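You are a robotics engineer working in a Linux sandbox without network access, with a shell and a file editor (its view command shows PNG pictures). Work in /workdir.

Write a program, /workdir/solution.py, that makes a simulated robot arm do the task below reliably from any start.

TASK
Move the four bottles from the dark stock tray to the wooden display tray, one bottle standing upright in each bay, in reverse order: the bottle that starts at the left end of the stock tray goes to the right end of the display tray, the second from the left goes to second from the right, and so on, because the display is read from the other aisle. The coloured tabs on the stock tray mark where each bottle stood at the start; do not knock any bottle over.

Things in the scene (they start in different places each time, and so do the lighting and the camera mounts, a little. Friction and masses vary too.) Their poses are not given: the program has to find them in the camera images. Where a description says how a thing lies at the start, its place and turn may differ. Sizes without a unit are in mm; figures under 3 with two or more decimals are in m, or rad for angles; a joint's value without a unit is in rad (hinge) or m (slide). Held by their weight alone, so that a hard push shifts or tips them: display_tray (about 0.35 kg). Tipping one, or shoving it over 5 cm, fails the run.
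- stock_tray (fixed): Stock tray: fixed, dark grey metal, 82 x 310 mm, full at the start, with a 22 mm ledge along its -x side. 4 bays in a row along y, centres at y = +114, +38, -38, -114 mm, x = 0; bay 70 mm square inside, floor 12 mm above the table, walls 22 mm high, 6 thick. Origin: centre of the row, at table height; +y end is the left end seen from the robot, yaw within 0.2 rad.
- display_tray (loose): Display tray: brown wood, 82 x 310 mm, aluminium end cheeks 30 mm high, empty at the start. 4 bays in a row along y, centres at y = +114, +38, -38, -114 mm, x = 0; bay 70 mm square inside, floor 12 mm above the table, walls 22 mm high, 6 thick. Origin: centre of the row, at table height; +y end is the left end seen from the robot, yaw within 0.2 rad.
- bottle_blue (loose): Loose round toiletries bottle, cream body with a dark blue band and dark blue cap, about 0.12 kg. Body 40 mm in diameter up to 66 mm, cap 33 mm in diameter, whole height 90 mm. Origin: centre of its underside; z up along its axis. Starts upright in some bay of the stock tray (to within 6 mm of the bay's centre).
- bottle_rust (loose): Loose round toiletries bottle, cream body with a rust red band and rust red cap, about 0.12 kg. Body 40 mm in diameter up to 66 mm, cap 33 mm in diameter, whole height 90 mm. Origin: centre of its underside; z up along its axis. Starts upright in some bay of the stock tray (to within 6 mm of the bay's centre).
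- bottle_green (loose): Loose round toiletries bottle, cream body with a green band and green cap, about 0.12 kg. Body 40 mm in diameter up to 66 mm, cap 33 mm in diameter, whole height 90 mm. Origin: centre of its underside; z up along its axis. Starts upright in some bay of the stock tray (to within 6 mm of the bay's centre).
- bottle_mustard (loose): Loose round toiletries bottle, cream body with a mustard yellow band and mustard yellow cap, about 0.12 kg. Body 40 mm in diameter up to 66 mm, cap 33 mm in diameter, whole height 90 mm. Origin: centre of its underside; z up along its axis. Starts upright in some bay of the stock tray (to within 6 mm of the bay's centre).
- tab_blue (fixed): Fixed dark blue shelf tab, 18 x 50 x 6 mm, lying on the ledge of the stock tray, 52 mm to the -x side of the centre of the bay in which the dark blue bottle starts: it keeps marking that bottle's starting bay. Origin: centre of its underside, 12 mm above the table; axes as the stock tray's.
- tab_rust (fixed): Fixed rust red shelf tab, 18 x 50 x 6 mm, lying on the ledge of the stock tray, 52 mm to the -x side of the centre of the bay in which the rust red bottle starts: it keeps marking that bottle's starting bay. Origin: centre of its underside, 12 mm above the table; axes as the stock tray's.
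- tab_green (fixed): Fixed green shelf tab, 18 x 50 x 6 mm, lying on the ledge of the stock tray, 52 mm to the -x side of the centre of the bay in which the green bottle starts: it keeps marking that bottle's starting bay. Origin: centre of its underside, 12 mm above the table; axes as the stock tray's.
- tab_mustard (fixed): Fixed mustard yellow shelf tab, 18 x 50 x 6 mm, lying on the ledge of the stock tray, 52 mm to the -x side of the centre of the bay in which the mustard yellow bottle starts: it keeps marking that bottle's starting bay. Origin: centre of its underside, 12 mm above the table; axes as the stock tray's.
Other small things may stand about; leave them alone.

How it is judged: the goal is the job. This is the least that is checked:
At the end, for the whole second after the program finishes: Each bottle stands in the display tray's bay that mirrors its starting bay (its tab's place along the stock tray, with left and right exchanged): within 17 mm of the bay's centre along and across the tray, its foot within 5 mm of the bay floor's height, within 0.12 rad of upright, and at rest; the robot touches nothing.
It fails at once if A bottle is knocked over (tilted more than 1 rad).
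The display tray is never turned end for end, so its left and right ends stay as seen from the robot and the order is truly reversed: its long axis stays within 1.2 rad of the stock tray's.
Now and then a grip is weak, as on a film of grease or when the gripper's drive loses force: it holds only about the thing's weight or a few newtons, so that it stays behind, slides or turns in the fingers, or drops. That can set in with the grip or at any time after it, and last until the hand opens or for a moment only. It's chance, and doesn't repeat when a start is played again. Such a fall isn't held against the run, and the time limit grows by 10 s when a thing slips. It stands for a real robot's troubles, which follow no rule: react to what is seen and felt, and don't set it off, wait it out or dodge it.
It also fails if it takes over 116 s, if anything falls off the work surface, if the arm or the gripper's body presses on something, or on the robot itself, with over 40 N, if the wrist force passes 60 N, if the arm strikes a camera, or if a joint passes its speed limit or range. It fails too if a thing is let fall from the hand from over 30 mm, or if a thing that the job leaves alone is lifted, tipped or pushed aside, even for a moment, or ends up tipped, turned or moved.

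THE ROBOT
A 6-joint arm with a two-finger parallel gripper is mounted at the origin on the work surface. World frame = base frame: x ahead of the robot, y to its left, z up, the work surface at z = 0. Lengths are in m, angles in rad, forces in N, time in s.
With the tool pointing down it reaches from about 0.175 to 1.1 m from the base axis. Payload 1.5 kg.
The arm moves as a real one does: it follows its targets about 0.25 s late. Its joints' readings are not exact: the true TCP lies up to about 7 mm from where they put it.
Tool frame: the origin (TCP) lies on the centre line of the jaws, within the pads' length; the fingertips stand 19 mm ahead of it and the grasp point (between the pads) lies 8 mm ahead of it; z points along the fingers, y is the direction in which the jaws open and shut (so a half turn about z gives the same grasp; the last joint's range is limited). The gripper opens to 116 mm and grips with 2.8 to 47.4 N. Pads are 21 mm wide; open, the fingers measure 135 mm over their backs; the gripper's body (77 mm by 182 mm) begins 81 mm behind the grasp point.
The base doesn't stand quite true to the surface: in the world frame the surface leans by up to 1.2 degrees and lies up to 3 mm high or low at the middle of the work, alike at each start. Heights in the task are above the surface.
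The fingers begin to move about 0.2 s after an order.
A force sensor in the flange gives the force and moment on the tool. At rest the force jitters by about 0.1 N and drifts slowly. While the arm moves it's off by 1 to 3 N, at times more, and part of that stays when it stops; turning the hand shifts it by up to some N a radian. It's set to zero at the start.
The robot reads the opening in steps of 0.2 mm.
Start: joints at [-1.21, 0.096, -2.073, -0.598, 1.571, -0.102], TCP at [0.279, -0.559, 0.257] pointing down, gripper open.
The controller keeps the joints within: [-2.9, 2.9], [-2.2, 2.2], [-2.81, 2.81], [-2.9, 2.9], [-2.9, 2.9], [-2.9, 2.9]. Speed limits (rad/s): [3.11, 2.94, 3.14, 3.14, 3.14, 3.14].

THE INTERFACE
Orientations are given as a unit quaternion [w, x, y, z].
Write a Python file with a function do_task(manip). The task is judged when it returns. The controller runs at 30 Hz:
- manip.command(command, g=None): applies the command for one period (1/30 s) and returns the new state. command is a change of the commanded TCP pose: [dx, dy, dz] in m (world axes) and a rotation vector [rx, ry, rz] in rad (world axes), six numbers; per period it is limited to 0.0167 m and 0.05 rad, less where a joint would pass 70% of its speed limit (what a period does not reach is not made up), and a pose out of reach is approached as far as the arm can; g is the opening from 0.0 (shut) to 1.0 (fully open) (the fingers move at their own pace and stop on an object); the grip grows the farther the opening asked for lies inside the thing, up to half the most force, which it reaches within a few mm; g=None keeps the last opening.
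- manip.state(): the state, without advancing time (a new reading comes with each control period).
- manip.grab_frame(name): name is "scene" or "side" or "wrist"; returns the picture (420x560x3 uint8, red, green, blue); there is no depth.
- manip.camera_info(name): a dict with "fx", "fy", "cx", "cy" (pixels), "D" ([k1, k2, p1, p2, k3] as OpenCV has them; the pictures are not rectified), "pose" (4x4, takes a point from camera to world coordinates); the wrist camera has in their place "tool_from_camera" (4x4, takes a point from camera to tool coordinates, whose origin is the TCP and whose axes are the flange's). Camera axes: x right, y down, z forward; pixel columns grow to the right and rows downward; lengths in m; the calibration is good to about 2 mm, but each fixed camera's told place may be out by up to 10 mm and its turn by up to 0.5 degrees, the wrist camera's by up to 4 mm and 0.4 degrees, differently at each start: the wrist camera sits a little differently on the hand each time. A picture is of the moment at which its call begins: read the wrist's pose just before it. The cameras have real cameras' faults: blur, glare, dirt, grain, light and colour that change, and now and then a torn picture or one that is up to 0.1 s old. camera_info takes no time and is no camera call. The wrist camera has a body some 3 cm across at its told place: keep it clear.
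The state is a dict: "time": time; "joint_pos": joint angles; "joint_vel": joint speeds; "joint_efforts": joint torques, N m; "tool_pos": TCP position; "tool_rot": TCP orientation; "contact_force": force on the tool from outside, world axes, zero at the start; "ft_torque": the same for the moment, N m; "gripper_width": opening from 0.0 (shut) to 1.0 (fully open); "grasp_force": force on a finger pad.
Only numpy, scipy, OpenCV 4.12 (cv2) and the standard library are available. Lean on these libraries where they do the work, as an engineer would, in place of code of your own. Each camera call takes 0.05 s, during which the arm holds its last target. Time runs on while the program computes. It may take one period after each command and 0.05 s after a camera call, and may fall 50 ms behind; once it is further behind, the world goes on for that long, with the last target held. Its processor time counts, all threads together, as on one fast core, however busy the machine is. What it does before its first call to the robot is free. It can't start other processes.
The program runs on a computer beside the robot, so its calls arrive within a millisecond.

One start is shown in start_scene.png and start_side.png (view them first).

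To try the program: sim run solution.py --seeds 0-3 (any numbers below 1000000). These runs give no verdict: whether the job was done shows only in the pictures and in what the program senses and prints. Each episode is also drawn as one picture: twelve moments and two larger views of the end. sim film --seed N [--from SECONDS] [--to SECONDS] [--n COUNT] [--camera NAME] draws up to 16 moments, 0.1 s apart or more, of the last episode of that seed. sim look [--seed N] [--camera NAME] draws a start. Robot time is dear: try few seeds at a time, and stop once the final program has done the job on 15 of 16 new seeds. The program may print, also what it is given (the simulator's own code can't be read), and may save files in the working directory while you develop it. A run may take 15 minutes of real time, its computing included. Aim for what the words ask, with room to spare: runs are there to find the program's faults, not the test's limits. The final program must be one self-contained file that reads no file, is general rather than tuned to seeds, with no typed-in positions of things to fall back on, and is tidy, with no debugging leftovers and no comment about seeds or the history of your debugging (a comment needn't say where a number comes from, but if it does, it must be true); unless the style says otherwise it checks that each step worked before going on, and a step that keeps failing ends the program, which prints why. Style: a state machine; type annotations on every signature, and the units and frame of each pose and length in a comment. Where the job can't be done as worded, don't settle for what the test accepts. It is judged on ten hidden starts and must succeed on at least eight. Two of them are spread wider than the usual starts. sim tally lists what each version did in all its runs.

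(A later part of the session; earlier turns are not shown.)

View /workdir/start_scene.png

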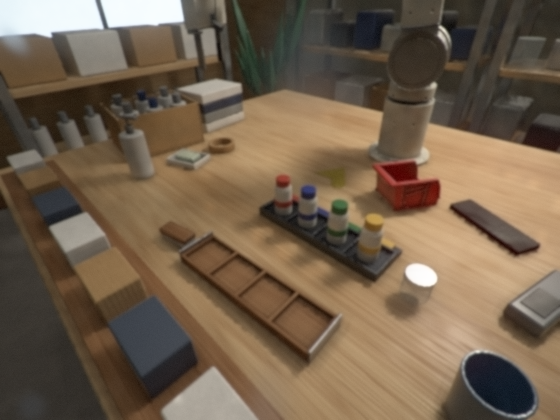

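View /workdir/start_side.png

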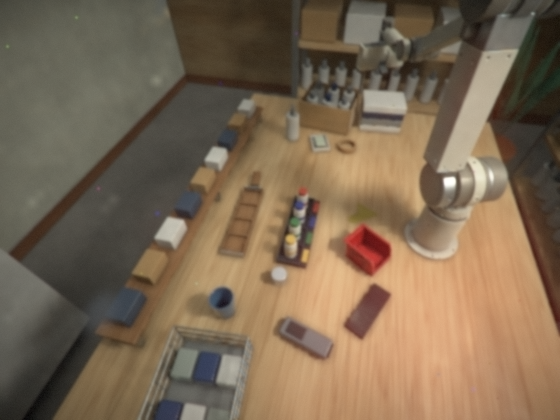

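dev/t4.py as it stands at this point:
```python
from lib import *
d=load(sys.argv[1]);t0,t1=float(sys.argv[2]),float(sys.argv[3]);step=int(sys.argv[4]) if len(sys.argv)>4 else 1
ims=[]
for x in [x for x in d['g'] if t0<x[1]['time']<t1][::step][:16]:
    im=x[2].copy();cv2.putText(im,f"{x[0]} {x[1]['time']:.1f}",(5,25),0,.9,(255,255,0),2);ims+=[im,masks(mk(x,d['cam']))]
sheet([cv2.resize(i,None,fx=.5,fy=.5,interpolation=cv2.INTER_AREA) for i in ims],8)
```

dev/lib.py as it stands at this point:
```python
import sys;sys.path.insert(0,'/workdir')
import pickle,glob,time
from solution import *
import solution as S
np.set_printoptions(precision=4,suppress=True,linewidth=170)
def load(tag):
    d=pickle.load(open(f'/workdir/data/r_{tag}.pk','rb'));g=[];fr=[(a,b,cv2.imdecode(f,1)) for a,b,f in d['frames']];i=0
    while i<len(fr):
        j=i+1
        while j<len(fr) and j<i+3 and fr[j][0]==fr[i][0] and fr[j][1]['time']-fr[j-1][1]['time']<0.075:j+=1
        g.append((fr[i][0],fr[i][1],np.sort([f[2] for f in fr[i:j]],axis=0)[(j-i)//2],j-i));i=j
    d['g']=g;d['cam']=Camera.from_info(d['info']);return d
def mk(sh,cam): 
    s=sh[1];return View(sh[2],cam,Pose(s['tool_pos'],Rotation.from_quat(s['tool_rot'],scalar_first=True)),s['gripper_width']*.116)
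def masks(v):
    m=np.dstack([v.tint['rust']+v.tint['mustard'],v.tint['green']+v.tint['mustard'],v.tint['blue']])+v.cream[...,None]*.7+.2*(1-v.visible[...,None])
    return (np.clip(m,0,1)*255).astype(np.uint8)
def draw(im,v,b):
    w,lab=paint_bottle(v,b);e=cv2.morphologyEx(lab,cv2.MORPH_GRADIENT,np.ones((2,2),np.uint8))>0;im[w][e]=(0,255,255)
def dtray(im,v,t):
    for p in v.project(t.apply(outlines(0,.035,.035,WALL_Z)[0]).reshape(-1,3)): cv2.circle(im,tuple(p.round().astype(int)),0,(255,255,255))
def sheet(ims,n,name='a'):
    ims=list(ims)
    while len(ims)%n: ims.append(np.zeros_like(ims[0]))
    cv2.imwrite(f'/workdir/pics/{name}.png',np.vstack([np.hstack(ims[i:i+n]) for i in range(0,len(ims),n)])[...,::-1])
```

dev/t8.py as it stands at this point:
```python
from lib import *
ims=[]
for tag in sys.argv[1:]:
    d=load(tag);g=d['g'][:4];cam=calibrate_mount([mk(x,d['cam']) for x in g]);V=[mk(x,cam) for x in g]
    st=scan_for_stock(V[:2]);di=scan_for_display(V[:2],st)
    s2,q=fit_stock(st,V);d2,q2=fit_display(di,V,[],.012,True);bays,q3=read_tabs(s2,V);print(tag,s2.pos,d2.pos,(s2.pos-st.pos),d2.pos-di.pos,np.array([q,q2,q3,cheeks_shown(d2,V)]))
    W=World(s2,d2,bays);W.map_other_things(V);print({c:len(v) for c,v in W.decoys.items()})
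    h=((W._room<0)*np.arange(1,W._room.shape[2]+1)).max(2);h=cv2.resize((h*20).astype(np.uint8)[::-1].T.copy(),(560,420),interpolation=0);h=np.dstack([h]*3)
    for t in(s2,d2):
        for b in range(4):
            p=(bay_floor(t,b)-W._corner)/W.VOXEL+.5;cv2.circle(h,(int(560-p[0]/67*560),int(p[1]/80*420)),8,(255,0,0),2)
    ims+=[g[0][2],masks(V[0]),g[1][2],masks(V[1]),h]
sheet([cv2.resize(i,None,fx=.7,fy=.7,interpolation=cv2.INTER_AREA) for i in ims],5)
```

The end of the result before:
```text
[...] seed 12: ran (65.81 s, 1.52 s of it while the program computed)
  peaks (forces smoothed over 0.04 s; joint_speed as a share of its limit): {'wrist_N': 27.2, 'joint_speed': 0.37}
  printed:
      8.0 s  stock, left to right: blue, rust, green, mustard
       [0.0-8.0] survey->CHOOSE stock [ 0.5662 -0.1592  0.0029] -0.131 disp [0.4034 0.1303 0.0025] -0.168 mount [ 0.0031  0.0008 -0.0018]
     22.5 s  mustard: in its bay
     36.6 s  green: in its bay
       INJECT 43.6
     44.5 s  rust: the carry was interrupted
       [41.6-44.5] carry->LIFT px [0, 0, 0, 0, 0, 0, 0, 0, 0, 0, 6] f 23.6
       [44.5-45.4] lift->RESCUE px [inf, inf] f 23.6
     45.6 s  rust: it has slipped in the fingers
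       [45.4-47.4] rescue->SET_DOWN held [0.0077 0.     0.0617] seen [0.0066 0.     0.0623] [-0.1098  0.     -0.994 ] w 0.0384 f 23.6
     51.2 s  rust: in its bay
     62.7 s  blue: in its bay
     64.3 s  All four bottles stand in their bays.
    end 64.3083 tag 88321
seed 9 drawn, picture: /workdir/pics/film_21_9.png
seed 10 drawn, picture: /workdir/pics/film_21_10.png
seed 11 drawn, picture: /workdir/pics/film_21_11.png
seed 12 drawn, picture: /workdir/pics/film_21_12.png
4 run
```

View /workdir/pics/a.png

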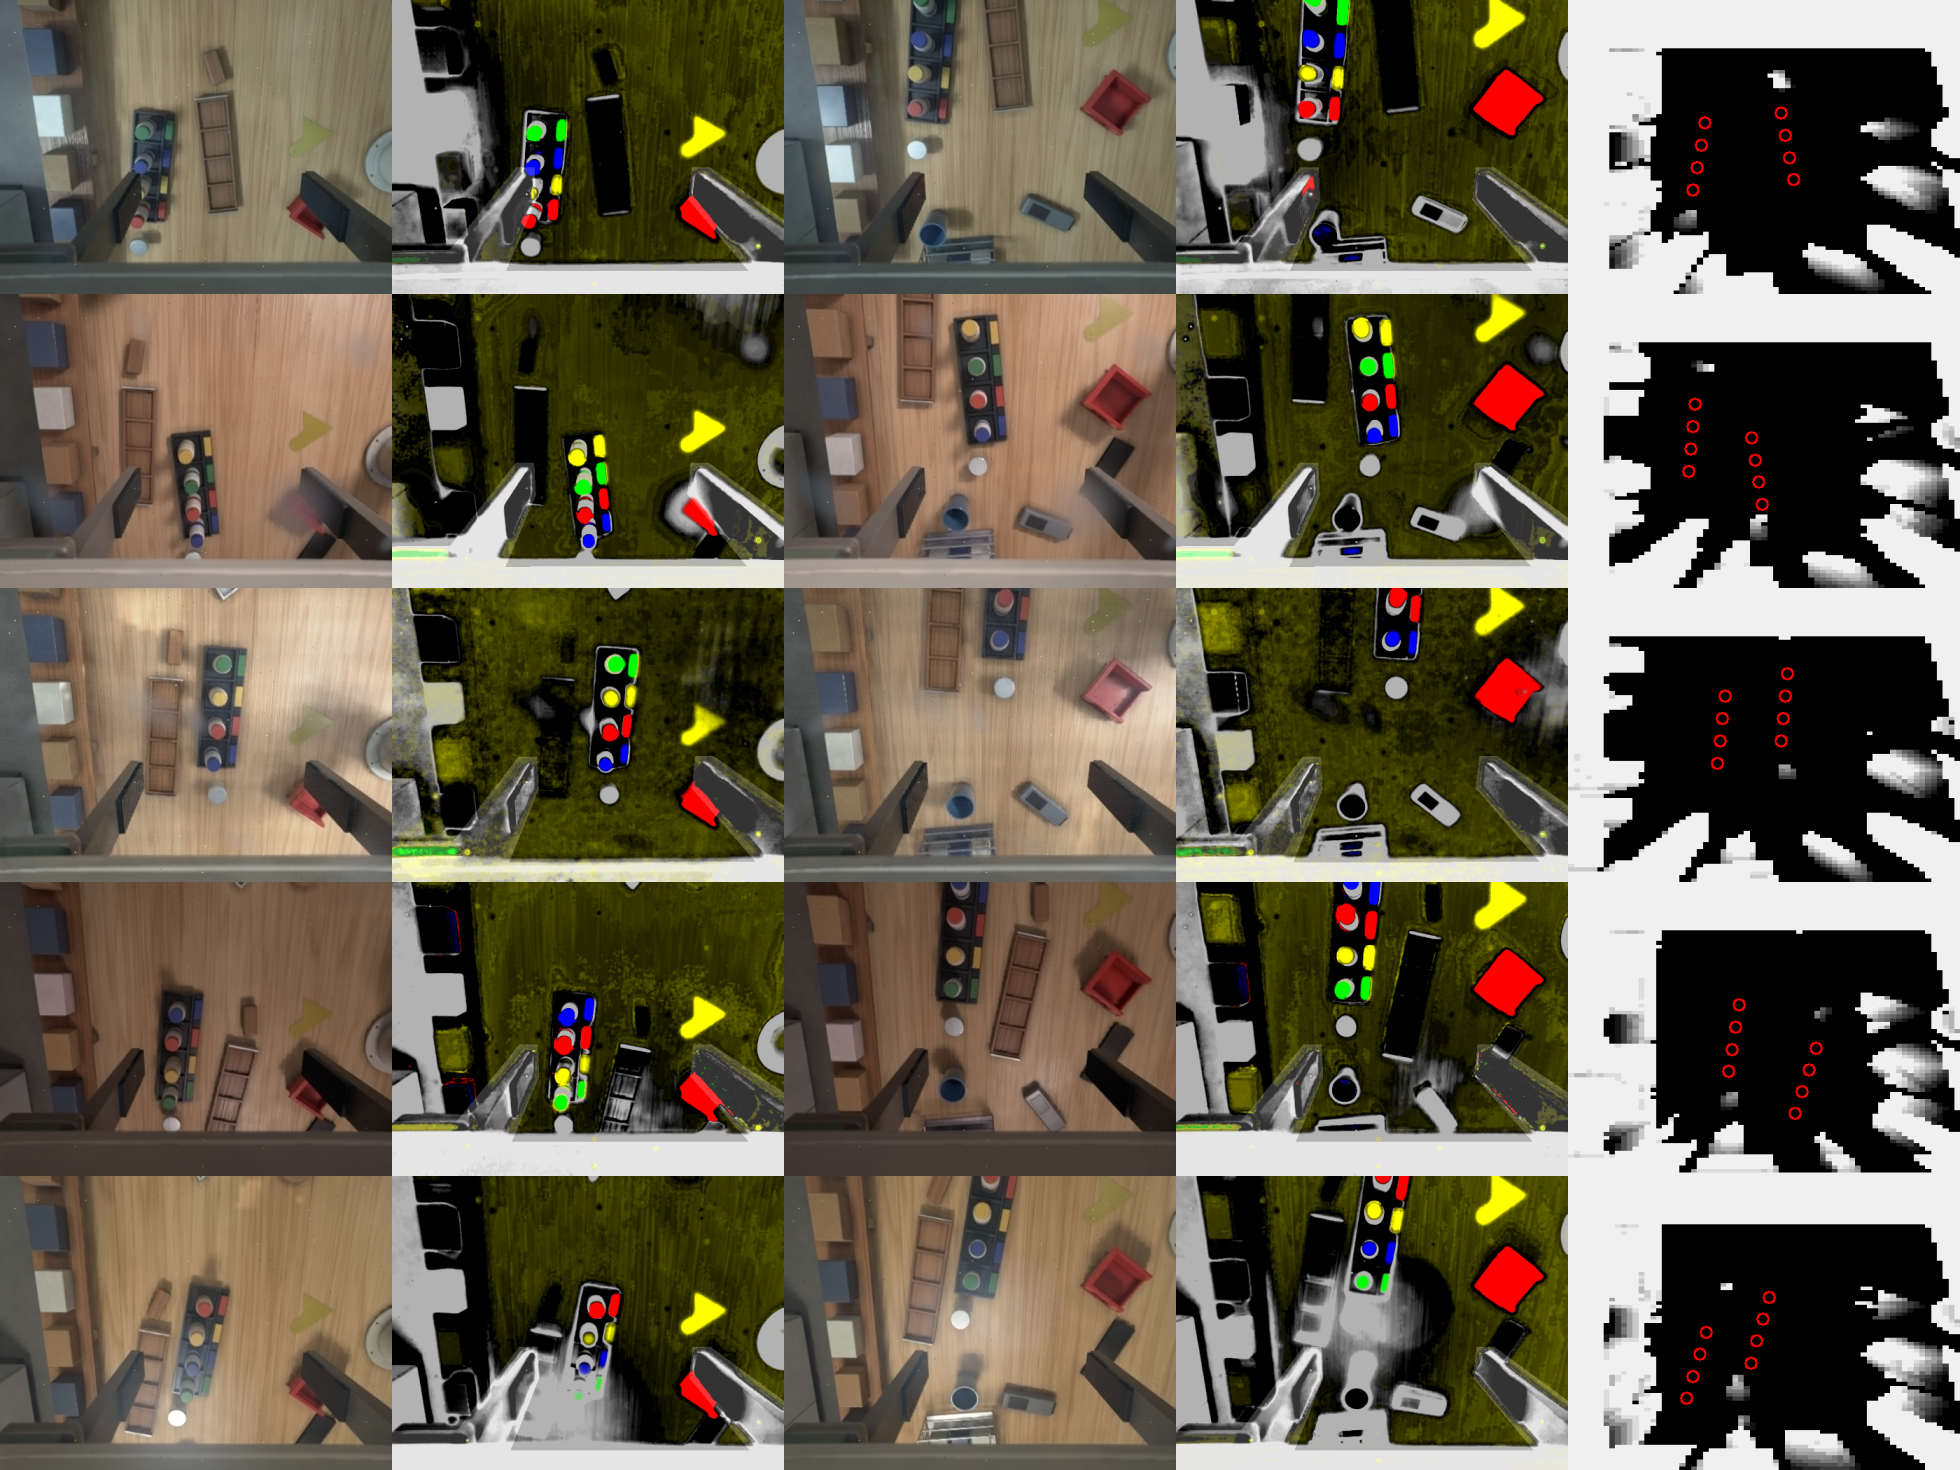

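```bash
cd /workdir; python3 dev/t4.py 88268 24.5 32.5 2; cp pics/a.png pics/b.png; python3 dev/t4.py 88060 50 67 1; sim film --seed 10 --from 40 --to 55 --n 16
```

View /workdir/pics/b.png

View /workdir/pics/a.png

View /workdir/pics/film_21_10.png

```text
picture: /workdir/pics/part_3_10.png
```

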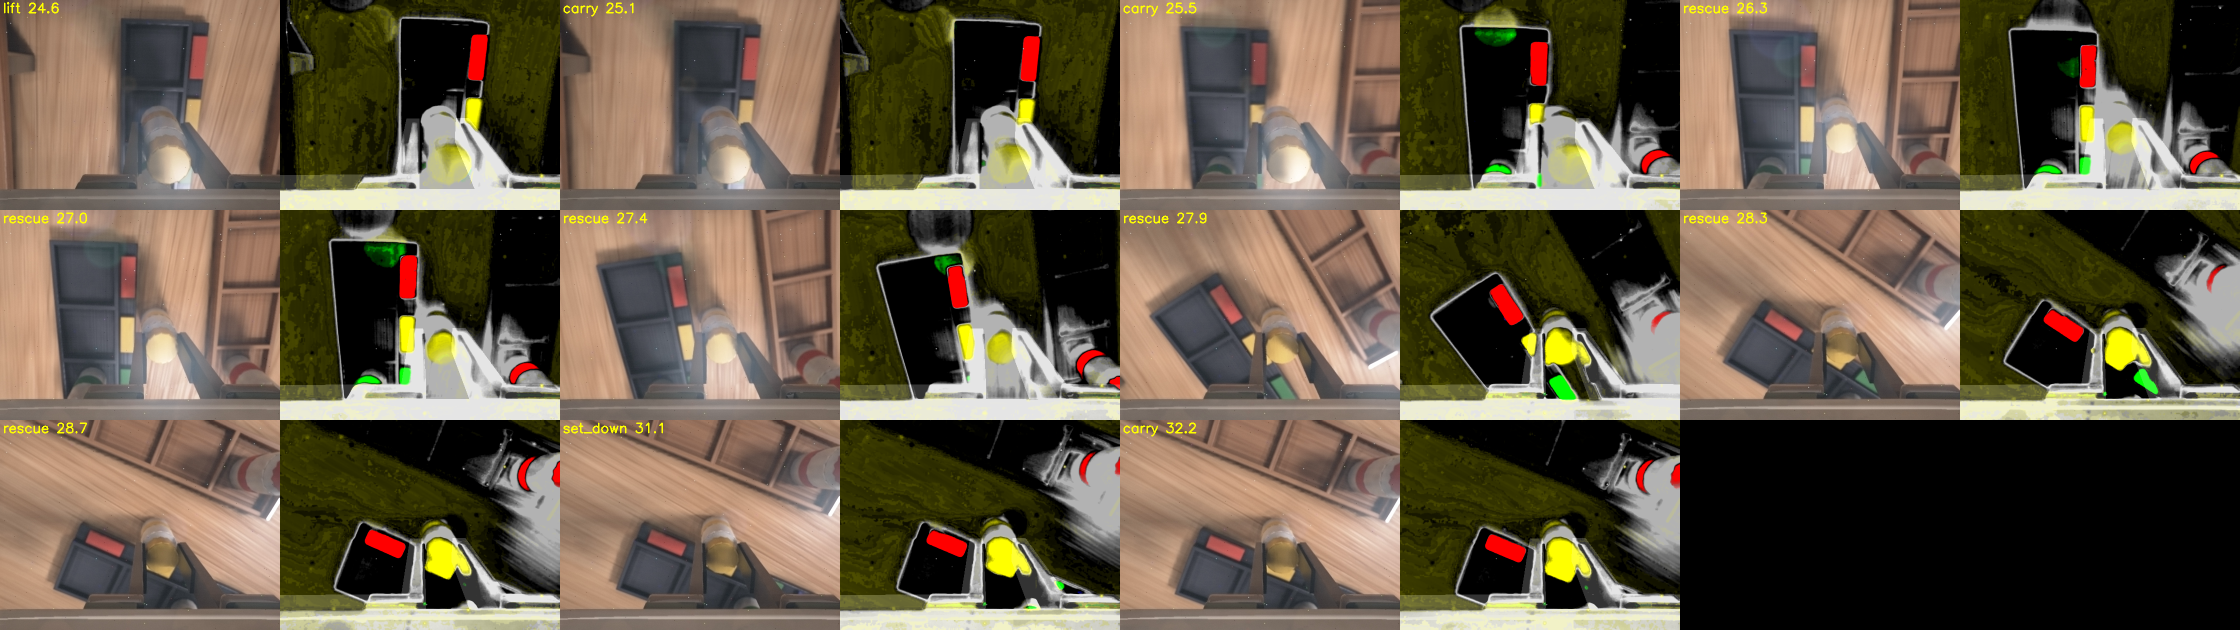

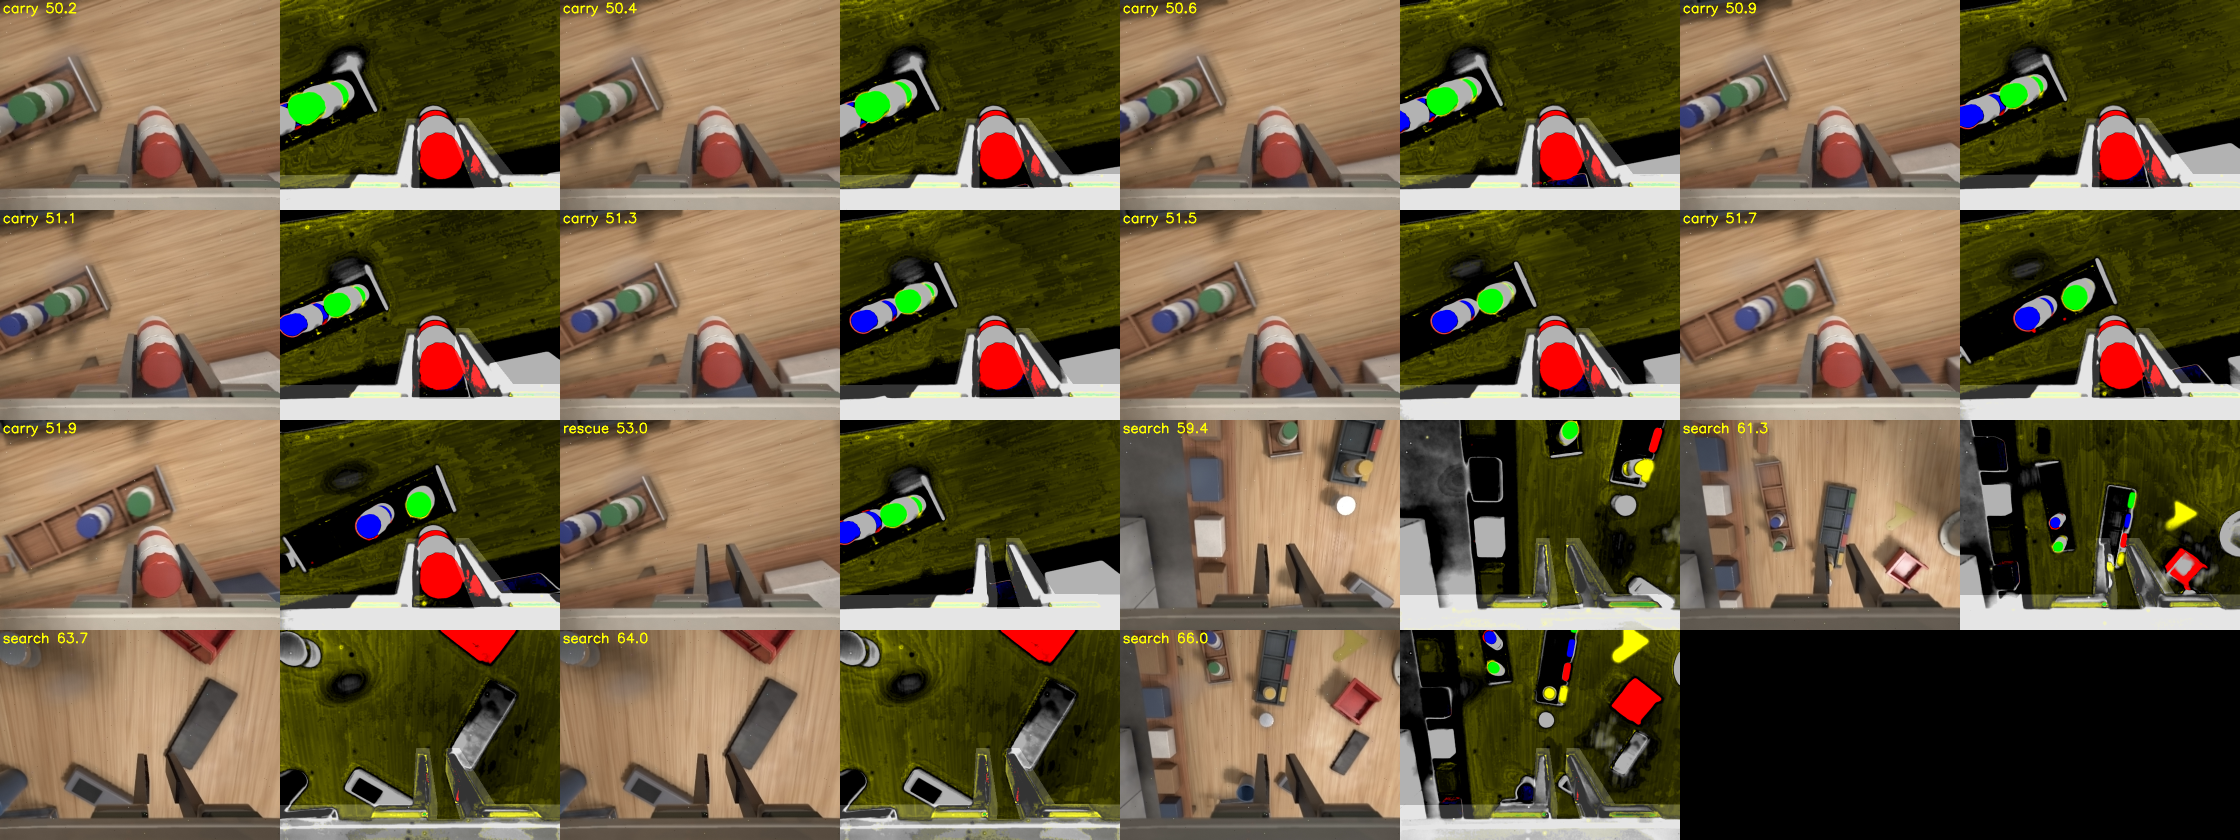

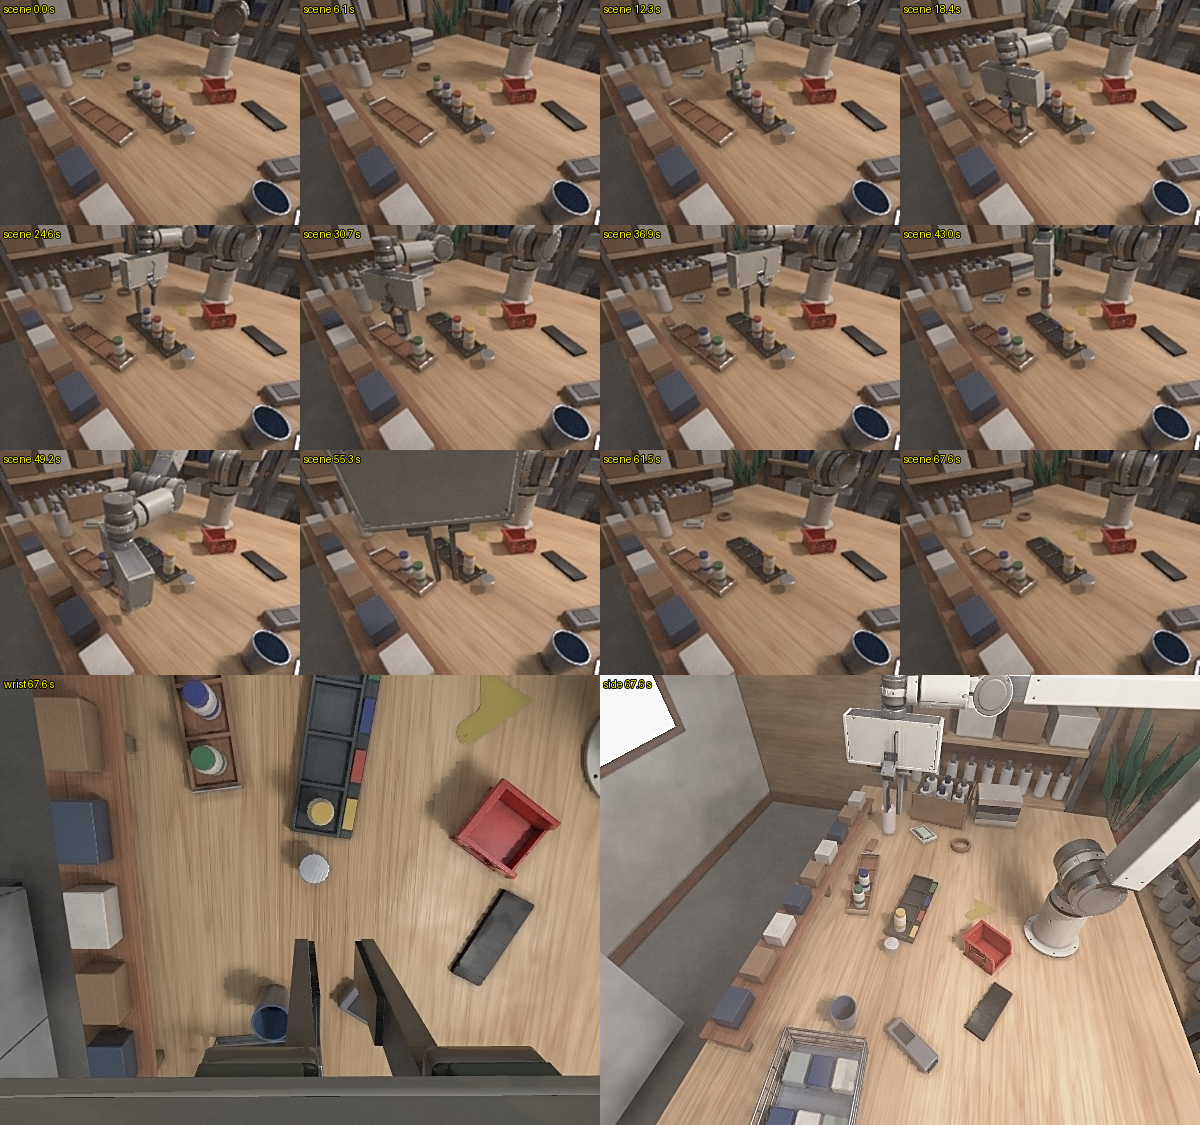

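```bash
cd /workdir; python3 - <<'E'
import sys;sys.path.insert(0,'dev')
from lib import *
d=load(88060)
for st,s in d['log'][::5]:
    if 39.5<s['time']<56: print(st,round(s['time'],2),s['tool_pos'].round(3),lean_and_yaw(Rotation.from_quat(s['tool_rot'],scalar_first=True)).round(2),s['joint_pos'].round(2),s['contact_force'].round(1))
E
python3 dev/t8.py 88060 88268 87151 88321
```

View /workdir/pics/a.png

```text
lift 39.89 [0.505 0.02  0.058] [-0.    0.    0.   -1.57] [-0.09  0.31 -2.44 -1.18  1.57  1.49] [-0.1  1.1  1.8]
lift 40.06 [0.505 0.02  0.058] [-0.    0.    0.   -1.57] [-0.09  0.31 -2.44 -1.18  1.57  1.49] [0.1 1.1 1.8]
lift 40.23 [0.504 0.02  0.061] [-0.    0.    0.   -1.57] [-0.09  0.3  -2.44 -1.16  1.57  1.49] [-0.1  0.8 -1.8]
lift 40.39 [0.505 0.02  0.075] [-0.    0.    0.   -1.57] [-0.09  0.26 -2.44 -1.13  1.57  1.49] [ 0.4  0.3 -1.4]
lift 40.56 [0.505 0.02  0.084] [-0.   -0.    0.   -1.57] [-0.09  0.23 -2.44 -1.1   1.57  1.49] [ 0.5  1.3 -1.4]
lift 40.73 [0.504 0.02  0.086] [-0.    0.    0.   -1.57] [-0.09  0.23 -2.44 -1.09  1.57  1.49] [ 0.5  0.8 -1.2]
carry 40.94 [0.504 0.02  0.087] [-0.    0.    0.   -1.57] [-0.09  0.22 -2.44 -1.09  1.57  1.49] [ 0.1  1.1 -1.6]
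carry 41.11 [0.504 0.02  0.087] [-0.    0.    0.   -1.57] [-0.09  0.22 -2.44 -1.09  1.57  1.49] [ 0.3  0.9 -1.9]
carry 41.33 [0.503 0.02  0.097] [-0.    0.01  0.   -1.57] [-0.09  0.19 -2.44 -1.06  1.57  1.49] [ 0.2  0.7 -2.6]
carry 41.54 [0.504 0.02  0.123] [-0.    0.    0.   -1.57] [-0.09  0.12 -2.43 -0.98  1.57  1.49] [-0.   0.8 -2.1]
carry 41.76 [0.505 0.02  0.153] [-0.   -0.    0.   -1.57] [-0.09  0.05 -2.41 -0.89  1.57  1.49] [ 0.4  0.1 -1.3]
carry 41.98 [0.505 0.02  0.172] [-0.   -0.    0.   -1.57] [-0.09  0.   -2.4  -0.84  1.57  1.49] [ 0.7  0.6 -1.1]
carry 42.19 [0.507 0.018 0.176] [-0.    0.    0.   -1.52] [-0.09 -0.   -2.4  -0.82  1.57  1.43] [ 0.2  1.3 -2.2]
carry 42.41 [0.514 0.014 0.18 ] [-0.   -0.01  0.   -1.38] [-0.1   0.   -2.38 -0.82  1.57  1.29] [-0.5  1.  -1. ]
carry 42.62 [0.522 0.008 0.18 ] [-0.   -0.01  0.   -1.19] [-0.11  0.02 -2.36 -0.82  1.57  1.08] [-0.1  0.3 -2.1]
carry 42.84 [0.531 0.001 0.18 ] [-0.   -0.01  0.   -0.98] [-0.12  0.04 -2.34 -0.82  1.57  0.86] [ 0.1 -0.9 -1.8]
carry 43.06 [ 0.54  -0.006  0.181] [-0.   -0.01  0.   -0.76] [-0.13  0.05 -2.32 -0.81  1.57  0.63] [-0.9 -0.6 -1.6]
carry 43.27 [ 0.55  -0.013  0.181] [-0.   -0.01  0.   -0.55] [-0.14  0.07 -2.3  -0.81  1.57  0.41] [-0.5 -1.3 -1.3]
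carry 43.49 [ 0.559 -0.02   0.181] [-0.   -0.01  0.   -0.33] [-0.15  0.09 -2.28 -0.81  1.57  0.18] [ 0.2 -1.8 -1.8]
carry 43.71 [ 0.568 -0.027  0.181] [-0.   -0.01  0.   -0.11] [-0.16  0.11 -2.26 -0.81  1.57 -0.05] [ 1.1 -3.2 -1.3]
carry 43.92 [ 0.577 -0.033  0.181] [-0.   -0.01  0.    0.1 ] [-0.17  0.13 -2.24 -0.8   1.57 -0.27] [ 0.7 -2.4 -1.6]
carry 44.14 [ 0.587 -0.04   0.181] [-0.   -0.01  0.    0.32] [-0.18  0.15 -2.22 -0.8   1.57 -0.5 ] [ 1.3 -3.  -1.5]
carry 44.36 [ 0.596 -0.047  0.181] [-0.   -0.01  0.    0.53] [-0.19  0.16 -2.2  -0.8   1.57 -0.72] [ 2.  -4.2 -1.6]
carry 44.58 [ 0.605 -0.054  0.181] [-0.   -0.    0.    0.75] [-0.19  0.18 -2.17 -0.79  1.57 -0.95] [ 3.1 -3.1 -1.3]
carry 44.79 [ 0.614 -0.061  0.181] [-0.   -0.    0.    0.97] [-0.2   0.2  -2.15 -0.79  1.57 -1.17] [ 4.1 -3.  -0.8]
carry 45.01 [ 0.624 -0.067  0.181] [-0.   -0.    0.    1.18] [-0.21  0.22 -2.13 -0.78  1.57 -1.39] [ 3.6 -2.9 -1.9]
carry 45.23 [ 0.633 -0.074  0.181] [-0.  -0.   0.   1.4] [-0.22  0.24 -2.11 -0.77  1.57 -1.62] [ 3.5 -2.8 -1.8]
carry 45.44 [ 0.642 -0.081  0.181] [-0.   -0.    0.    1.62] [-0.22  0.25 -2.08 -0.77  1.57 -1.84] [ 4.7 -2.3 -1.3]
carry 45.66 [ 0.652 -0.088  0.181] [ 0.   -0.    0.    1.83] [-0.23  0.27 -2.06 -0.76  1.57 -2.06] [ 5.  -1.5 -0.3]
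carry 45.88 [ 0.661 -0.094  0.181] [ 0.   -0.    0.    2.05] [-0.24  0.29 -2.03 -0.75  1.57 -2.29] [ 4.3 -1.2 -1.7]
carry 46.09 [ 0.67  -0.101  0.181] [ 0.   -0.    0.    2.26] [-0.24  0.31 -2.01 -0.75  1.57 -2.51] [ 4.6 -0.5 -2.3]
carry 46.31 [ 0.68  -0.108  0.181] [ 0.   -0.    0.    2.48] [-0.25  0.32 -1.98 -0.74  1.57 -2.73] [ 5.3 -1.1 -1.3]
carry 46.52 [ 0.694 -0.096  0.181] [-0.02  0.    0.    2.63] [-0.22  0.35 -1.95 -0.73  1.56 -2.85] [ 5.3 -1.6 -0.9]
carry 46.74 [ 0.712 -0.051  0.181] [-0.05  0.01  0.    2.74] [-0.15  0.37 -1.92 -0.72  1.52 -2.89] [ 5.6 -0.7 -0.9]
carry 46.96 [ 0.723 -0.011  0.181] [-0.07  0.01  0.    2.81] [-0.08  0.39 -1.89 -0.71  1.5  -2.89] [ 6.1  0.5 -2. ]
carry 47.17 [0.726 0.007 0.175] [-0.09  0.01  0.    2.84] [-0.05  0.4  -1.88 -0.71  1.48 -2.89] [ 5.1  0.9 -1.1]
carry 47.39 [0.73  0.011 0.161] [-0.09  0.01  0.    2.85] [-0.05  0.43 -1.88 -0.74  1.48 -2.89] [ 4.4  1.4 -1.1]
carry 47.61 [0.73  0.012 0.131] [-0.09  0.01  0.    2.85] [-0.04  0.48 -1.9  -0.8   1.48 -2.89] [ 5.   0.8 -2.1]
carry 47.83 [0.728 0.013 0.102] [-0.09  0.01  0.    2.85] [-0.04  0.52 -1.9  -0.85  1.48 -2.89] [ 4.7  1.1 -2.1]
carry 48.04 [0.728 0.013 0.091] [-0.09  0.01  0.    2.85] [-0.04  0.54 -1.91 -0.87  1.48 -2.89] [ 4.7  0.7 -1.9]
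carry 48.31 [0.727 0.019 0.088] [-0.09  0.01  0.    2.86] [-0.03  0.54 -1.91 -0.88  1.48 -2.89] [ 4.9 -2.4 -1.3]
carry 48.48 [0.732 0.061 0.086] [-0.09  0.01  0.    2.88] [ 0.02  0.56 -1.89 -0.86  1.48 -2.85] [ 4.2  1.1 -0.8]
carry 48.64 [0.742 0.117 0.088] [-0.09  0.01  0.    2.88] [ 0.1   0.58 -1.84 -0.83  1.48 -2.78] [ 5.7  1.3 -1.5]
carry 48.81 [0.745 0.143 0.089] [-0.09  0.01  0.    2.87] [ 0.13  0.59 -1.82 -0.82  1.48 -2.74] [ 5.4  1.  -1.8]
carry 48.98 [0.747 0.149 0.09 ] [-0.09  0.01  0.    2.86] [ 0.14  0.59 -1.81 -0.81  1.48 -2.72] [ 4.8  0.6 -1.5]
carry 49.14 [0.748 0.151 0.091] [-0.09  0.01  0.    2.86] [ 0.14  0.59 -1.81 -0.81  1.48 -2.72] [ 4.7  0.4 -1.6]
lift 49.36 [0.748 0.153 0.091] [-0.09  0.01  0.    2.86] [ 0.14  0.59 -1.81 -0.81  1.48 -2.71] [ 4.9  0.3 -1.5]
lift 49.52 [0.746 0.153 0.091] [-0.09  0.02  0.    2.86] [ 0.14  0.59 -1.8  -0.8   1.48 -2.71] [ 4.8  0.4 -2.1]
lift 49.69 [0.747 0.153 0.102] [-0.09  0.01  0.    2.86] [ 0.14  0.57 -1.8  -0.78  1.48 -2.71] [ 4.9  0.6 -1.4]
lift 49.86 [0.748 0.154 0.109] [-0.09  0.01  0.    2.86] [ 0.14  0.56 -1.8  -0.77  1.48 -2.71] [ 4.5  1.  -1.5]
carry 50.08 [0.748 0.153 0.11 ] [-0.09  0.01  0.    2.86] [ 0.14  0.56 -1.8  -0.77  1.48 -2.71] [ 4.9  1.1 -2.2]
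carry 50.29 [0.747 0.153 0.113] [-0.09  0.01  0.    2.86] [ 0.14  0.56 -1.8  -0.77  1.48 -2.71] [ 4.6  1.  -2.1]
carry 50.51 [0.747 0.153 0.129] [-0.09  0.01  0.    2.86] [ 0.14  0.53 -1.8  -0.74  1.48 -2.71] [ 4.7  1.  -1.5]
carry 50.73 [0.749 0.154 0.156] [-0.09  0.01  0.    2.86] [ 0.14  0.5  -1.79 -0.69  1.48 -2.71] [ 4.9  0.6 -1.6]
carry 50.94 [0.749 0.154 0.173] [-0.09  0.01  0.    2.86] [ 0.14  0.47 -1.78 -0.66  1.48 -2.71] [ 4.9  1.  -1.7]
carry 51.16 [0.749 0.151 0.179] [-0.09  0.    0.    2.86] [ 0.14  0.46 -1.78 -0.66  1.48 -2.72] [ 4.6  1.  -1.7]
carry 51.38 [0.744 0.125 0.178] [-0.09  0.01  0.    2.86] [ 0.11  0.45 -1.8  -0.66  1.48 -2.75] [ 4.2  0.8 -1.4]
carry 51.59 [0.739 0.09  0.178] [-0.09  0.01  0.    2.86] [ 0.06  0.43 -1.83 -0.68  1.48 -2.79] [ 4.2  0.5 -1.7]
carry 51.81 [0.734 0.056 0.178] [-0.09  0.01  0.    2.86] [ 0.02  0.42 -1.85 -0.69  1.48 -2.84] [ 4.5  1.6 -1.1]
carry 52.02 [0.73  0.028 0.178] [-0.09  0.01  0.    2.86] [-0.02  0.41 -1.87 -0.7   1.48 -2.88] [ 4.5  0.8 -0.8]
carry 52.19 [0.729 0.018 0.178] [-0.09  0.01  0.    2.85] [-0.03  0.4  -1.88 -0.71  1.48 -2.89] [ 4.9 -0.2 -0.2]
carry 52.36 [0.731 0.038 0.178] [-0.09  0.    0.    2.85] [-0.01  0.41 -1.87 -0.71  1.48 -2.86] [ 4.6 -0.4  0.5]
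carry 52.52 [0.74  0.092 0.179] [-0.09  0.    0.    2.85] [ 0.07  0.43 -1.83 -0.68  1.48 -2.79] [ 5.2  0.7 -1.1]
carry 52.69 [0.747 0.138 0.18 ] [-0.09  0.    0.    2.86] [ 0.13  0.45 -1.79 -0.66  1.48 -2.73] [ 4.7  2.  -0.4]
carry 52.86 [0.749 0.155 0.179] [-0.09  0.01  0.    2.86] [ 0.15  0.46 -1.78 -0.65  1.48 -2.71] [4.9 0.8 0.1]
carry 53.02 [0.749 0.16  0.179] [-0.09  0.01  0.    2.86] [ 0.15  0.47 -1.77 -0.65  1.48 -2.7 ] [ 5.   0.4 -0.4]
search 53.53 [0.75  0.163 0.179] [-0.09  0.01  0.    2.85] [ 0.16  0.47 -1.77 -0.64  1.48 -2.69] [ 4.8  0.5 -0. ]
search 53.7 [0.749 0.165 0.18 ] [-0.09  0.02  0.    2.79] [ 0.16  0.47 -1.76 -0.63  1.48 -2.63] [ 4.4  0.3 -1.9]
search 53.87 [0.749 0.17  0.183] [-0.09  0.03  0.    2.66] [ 0.16  0.47 -1.75 -0.6   1.49 -2.49] [ 4.8  0.  -0.4]
search 54.03 [0.749 0.177 0.188] [-0.08  0.05  0.    2.47] [ 0.17  0.47 -1.73 -0.56  1.5  -2.29] [ 5.1 -0.7  0.1]
search 54.2 [0.749 0.185 0.195] [-0.07  0.06  0.    2.26] [ 0.18  0.47 -1.71 -0.53  1.51 -2.08] [ 5.8 -0.4 -0.3]
search 54.37 [0.75  0.193 0.204] [-0.06  0.08  0.    2.05] [ 0.18  0.46 -1.69 -0.49  1.53 -1.86] [ 4.8 -1.6 -0.7]
search 54.53 [0.75  0.201 0.212] [-0.04  0.09  0.    1.83] [ 0.19  0.46 -1.67 -0.46  1.55 -1.64] [ 4.5 -2.2  0.1]
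search 54.7 [0.75  0.209 0.22 ] [-0.02  0.09  0.    1.61] [ 0.19  0.45 -1.66 -0.44  1.57 -1.42] [ 5.5 -2.   0.1]
search 54.87 [0.75  0.216 0.229] [-0.01  0.1   0.    1.4 ] [ 0.19  0.45 -1.65 -0.43  1.58 -1.2 ] [ 4.5 -2.5 -0.7]
search 55.03 [0.751 0.224 0.237] [0.01 0.1  0.   1.18] [ 0.2   0.44 -1.64 -0.42  1.6  -0.98] [ 3.8 -3.3  0.5]
search 55.2 [0.751 0.232 0.245] [0.03 0.09 0.   0.97] [ 0.2   0.43 -1.63 -0.41  1.62 -0.76] [ 2.5 -4.6  0. ]
search 55.37 [0.751 0.24  0.254] [0.05 0.08 0.   0.75] [ 0.21  0.43 -1.63 -0.41  1.64 -0.54] [ 3.3 -3.5 -0.3]
search 55.53 [0.75  0.247 0.261] [0.06 0.08 0.   0.53] [ 0.22  0.42 -1.63 -0.41  1.65 -0.32] [ 1.9 -3.4 -0.4]
search 55.7 [0.75  0.255 0.269] [0.07 0.06 0.   0.32] [ 0.22  0.41 -1.63 -0.42  1.66 -0.1 ] [ 1.2 -2.7 -0.7]
search 55.87 [0.75  0.263 0.277] [0.08 0.04 0.   0.1 ] [ 0.23  0.4  -1.63 -0.44  1.66  0.13] [ 0.4 -3.9 -0.7]
88060 [ 0.5038 -0.0148 -0.0036] [ 0.7035 -0.0896 -0.004 ] [-0.0012  0.0022 -0.0036] [ 0.0005 -0.0006 -0.004 ] [0.5559 0.8243 1.     1.    ]
{'blue': 1, 'rust': 6, 'green': 1, 'mustard': 4}
88268 [ 0.6495  0.0781 -0.0038] [ 0.4569 -0.0449 -0.0019] [ 0.0005  0.0021 -0.0038] [-0.0001 -0.0009 -0.0019] [0.6623 0.7149 0.9989 1.    ]
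{'blue': 1, 'rust': 5, 'green': 1, 'mustard': 5}
87151 [ 0.5456  0.0264 -0.0008] [ 0.6949  0.121  -0.0073] [ 0.0016  0.0014 -0.0008] [ 0.0009 -0.     -0.0073] [0.5483 0.8041 1.     0.9268]
{'blue': 1, 'rust': 4, 'green': 1, 'mustard': 3}
88321 [ 0.5662 -0.1593  0.0032] [0.4034 0.1303 0.0026] [-0.0018 -0.0013  0.0032] [ 0.0004 -0.0027  0.0026] [0.6978 0.6163 1.     1.    ]
{'blue': 1, 'rust': 1, 'green': 1, 'mustard': 1}
```

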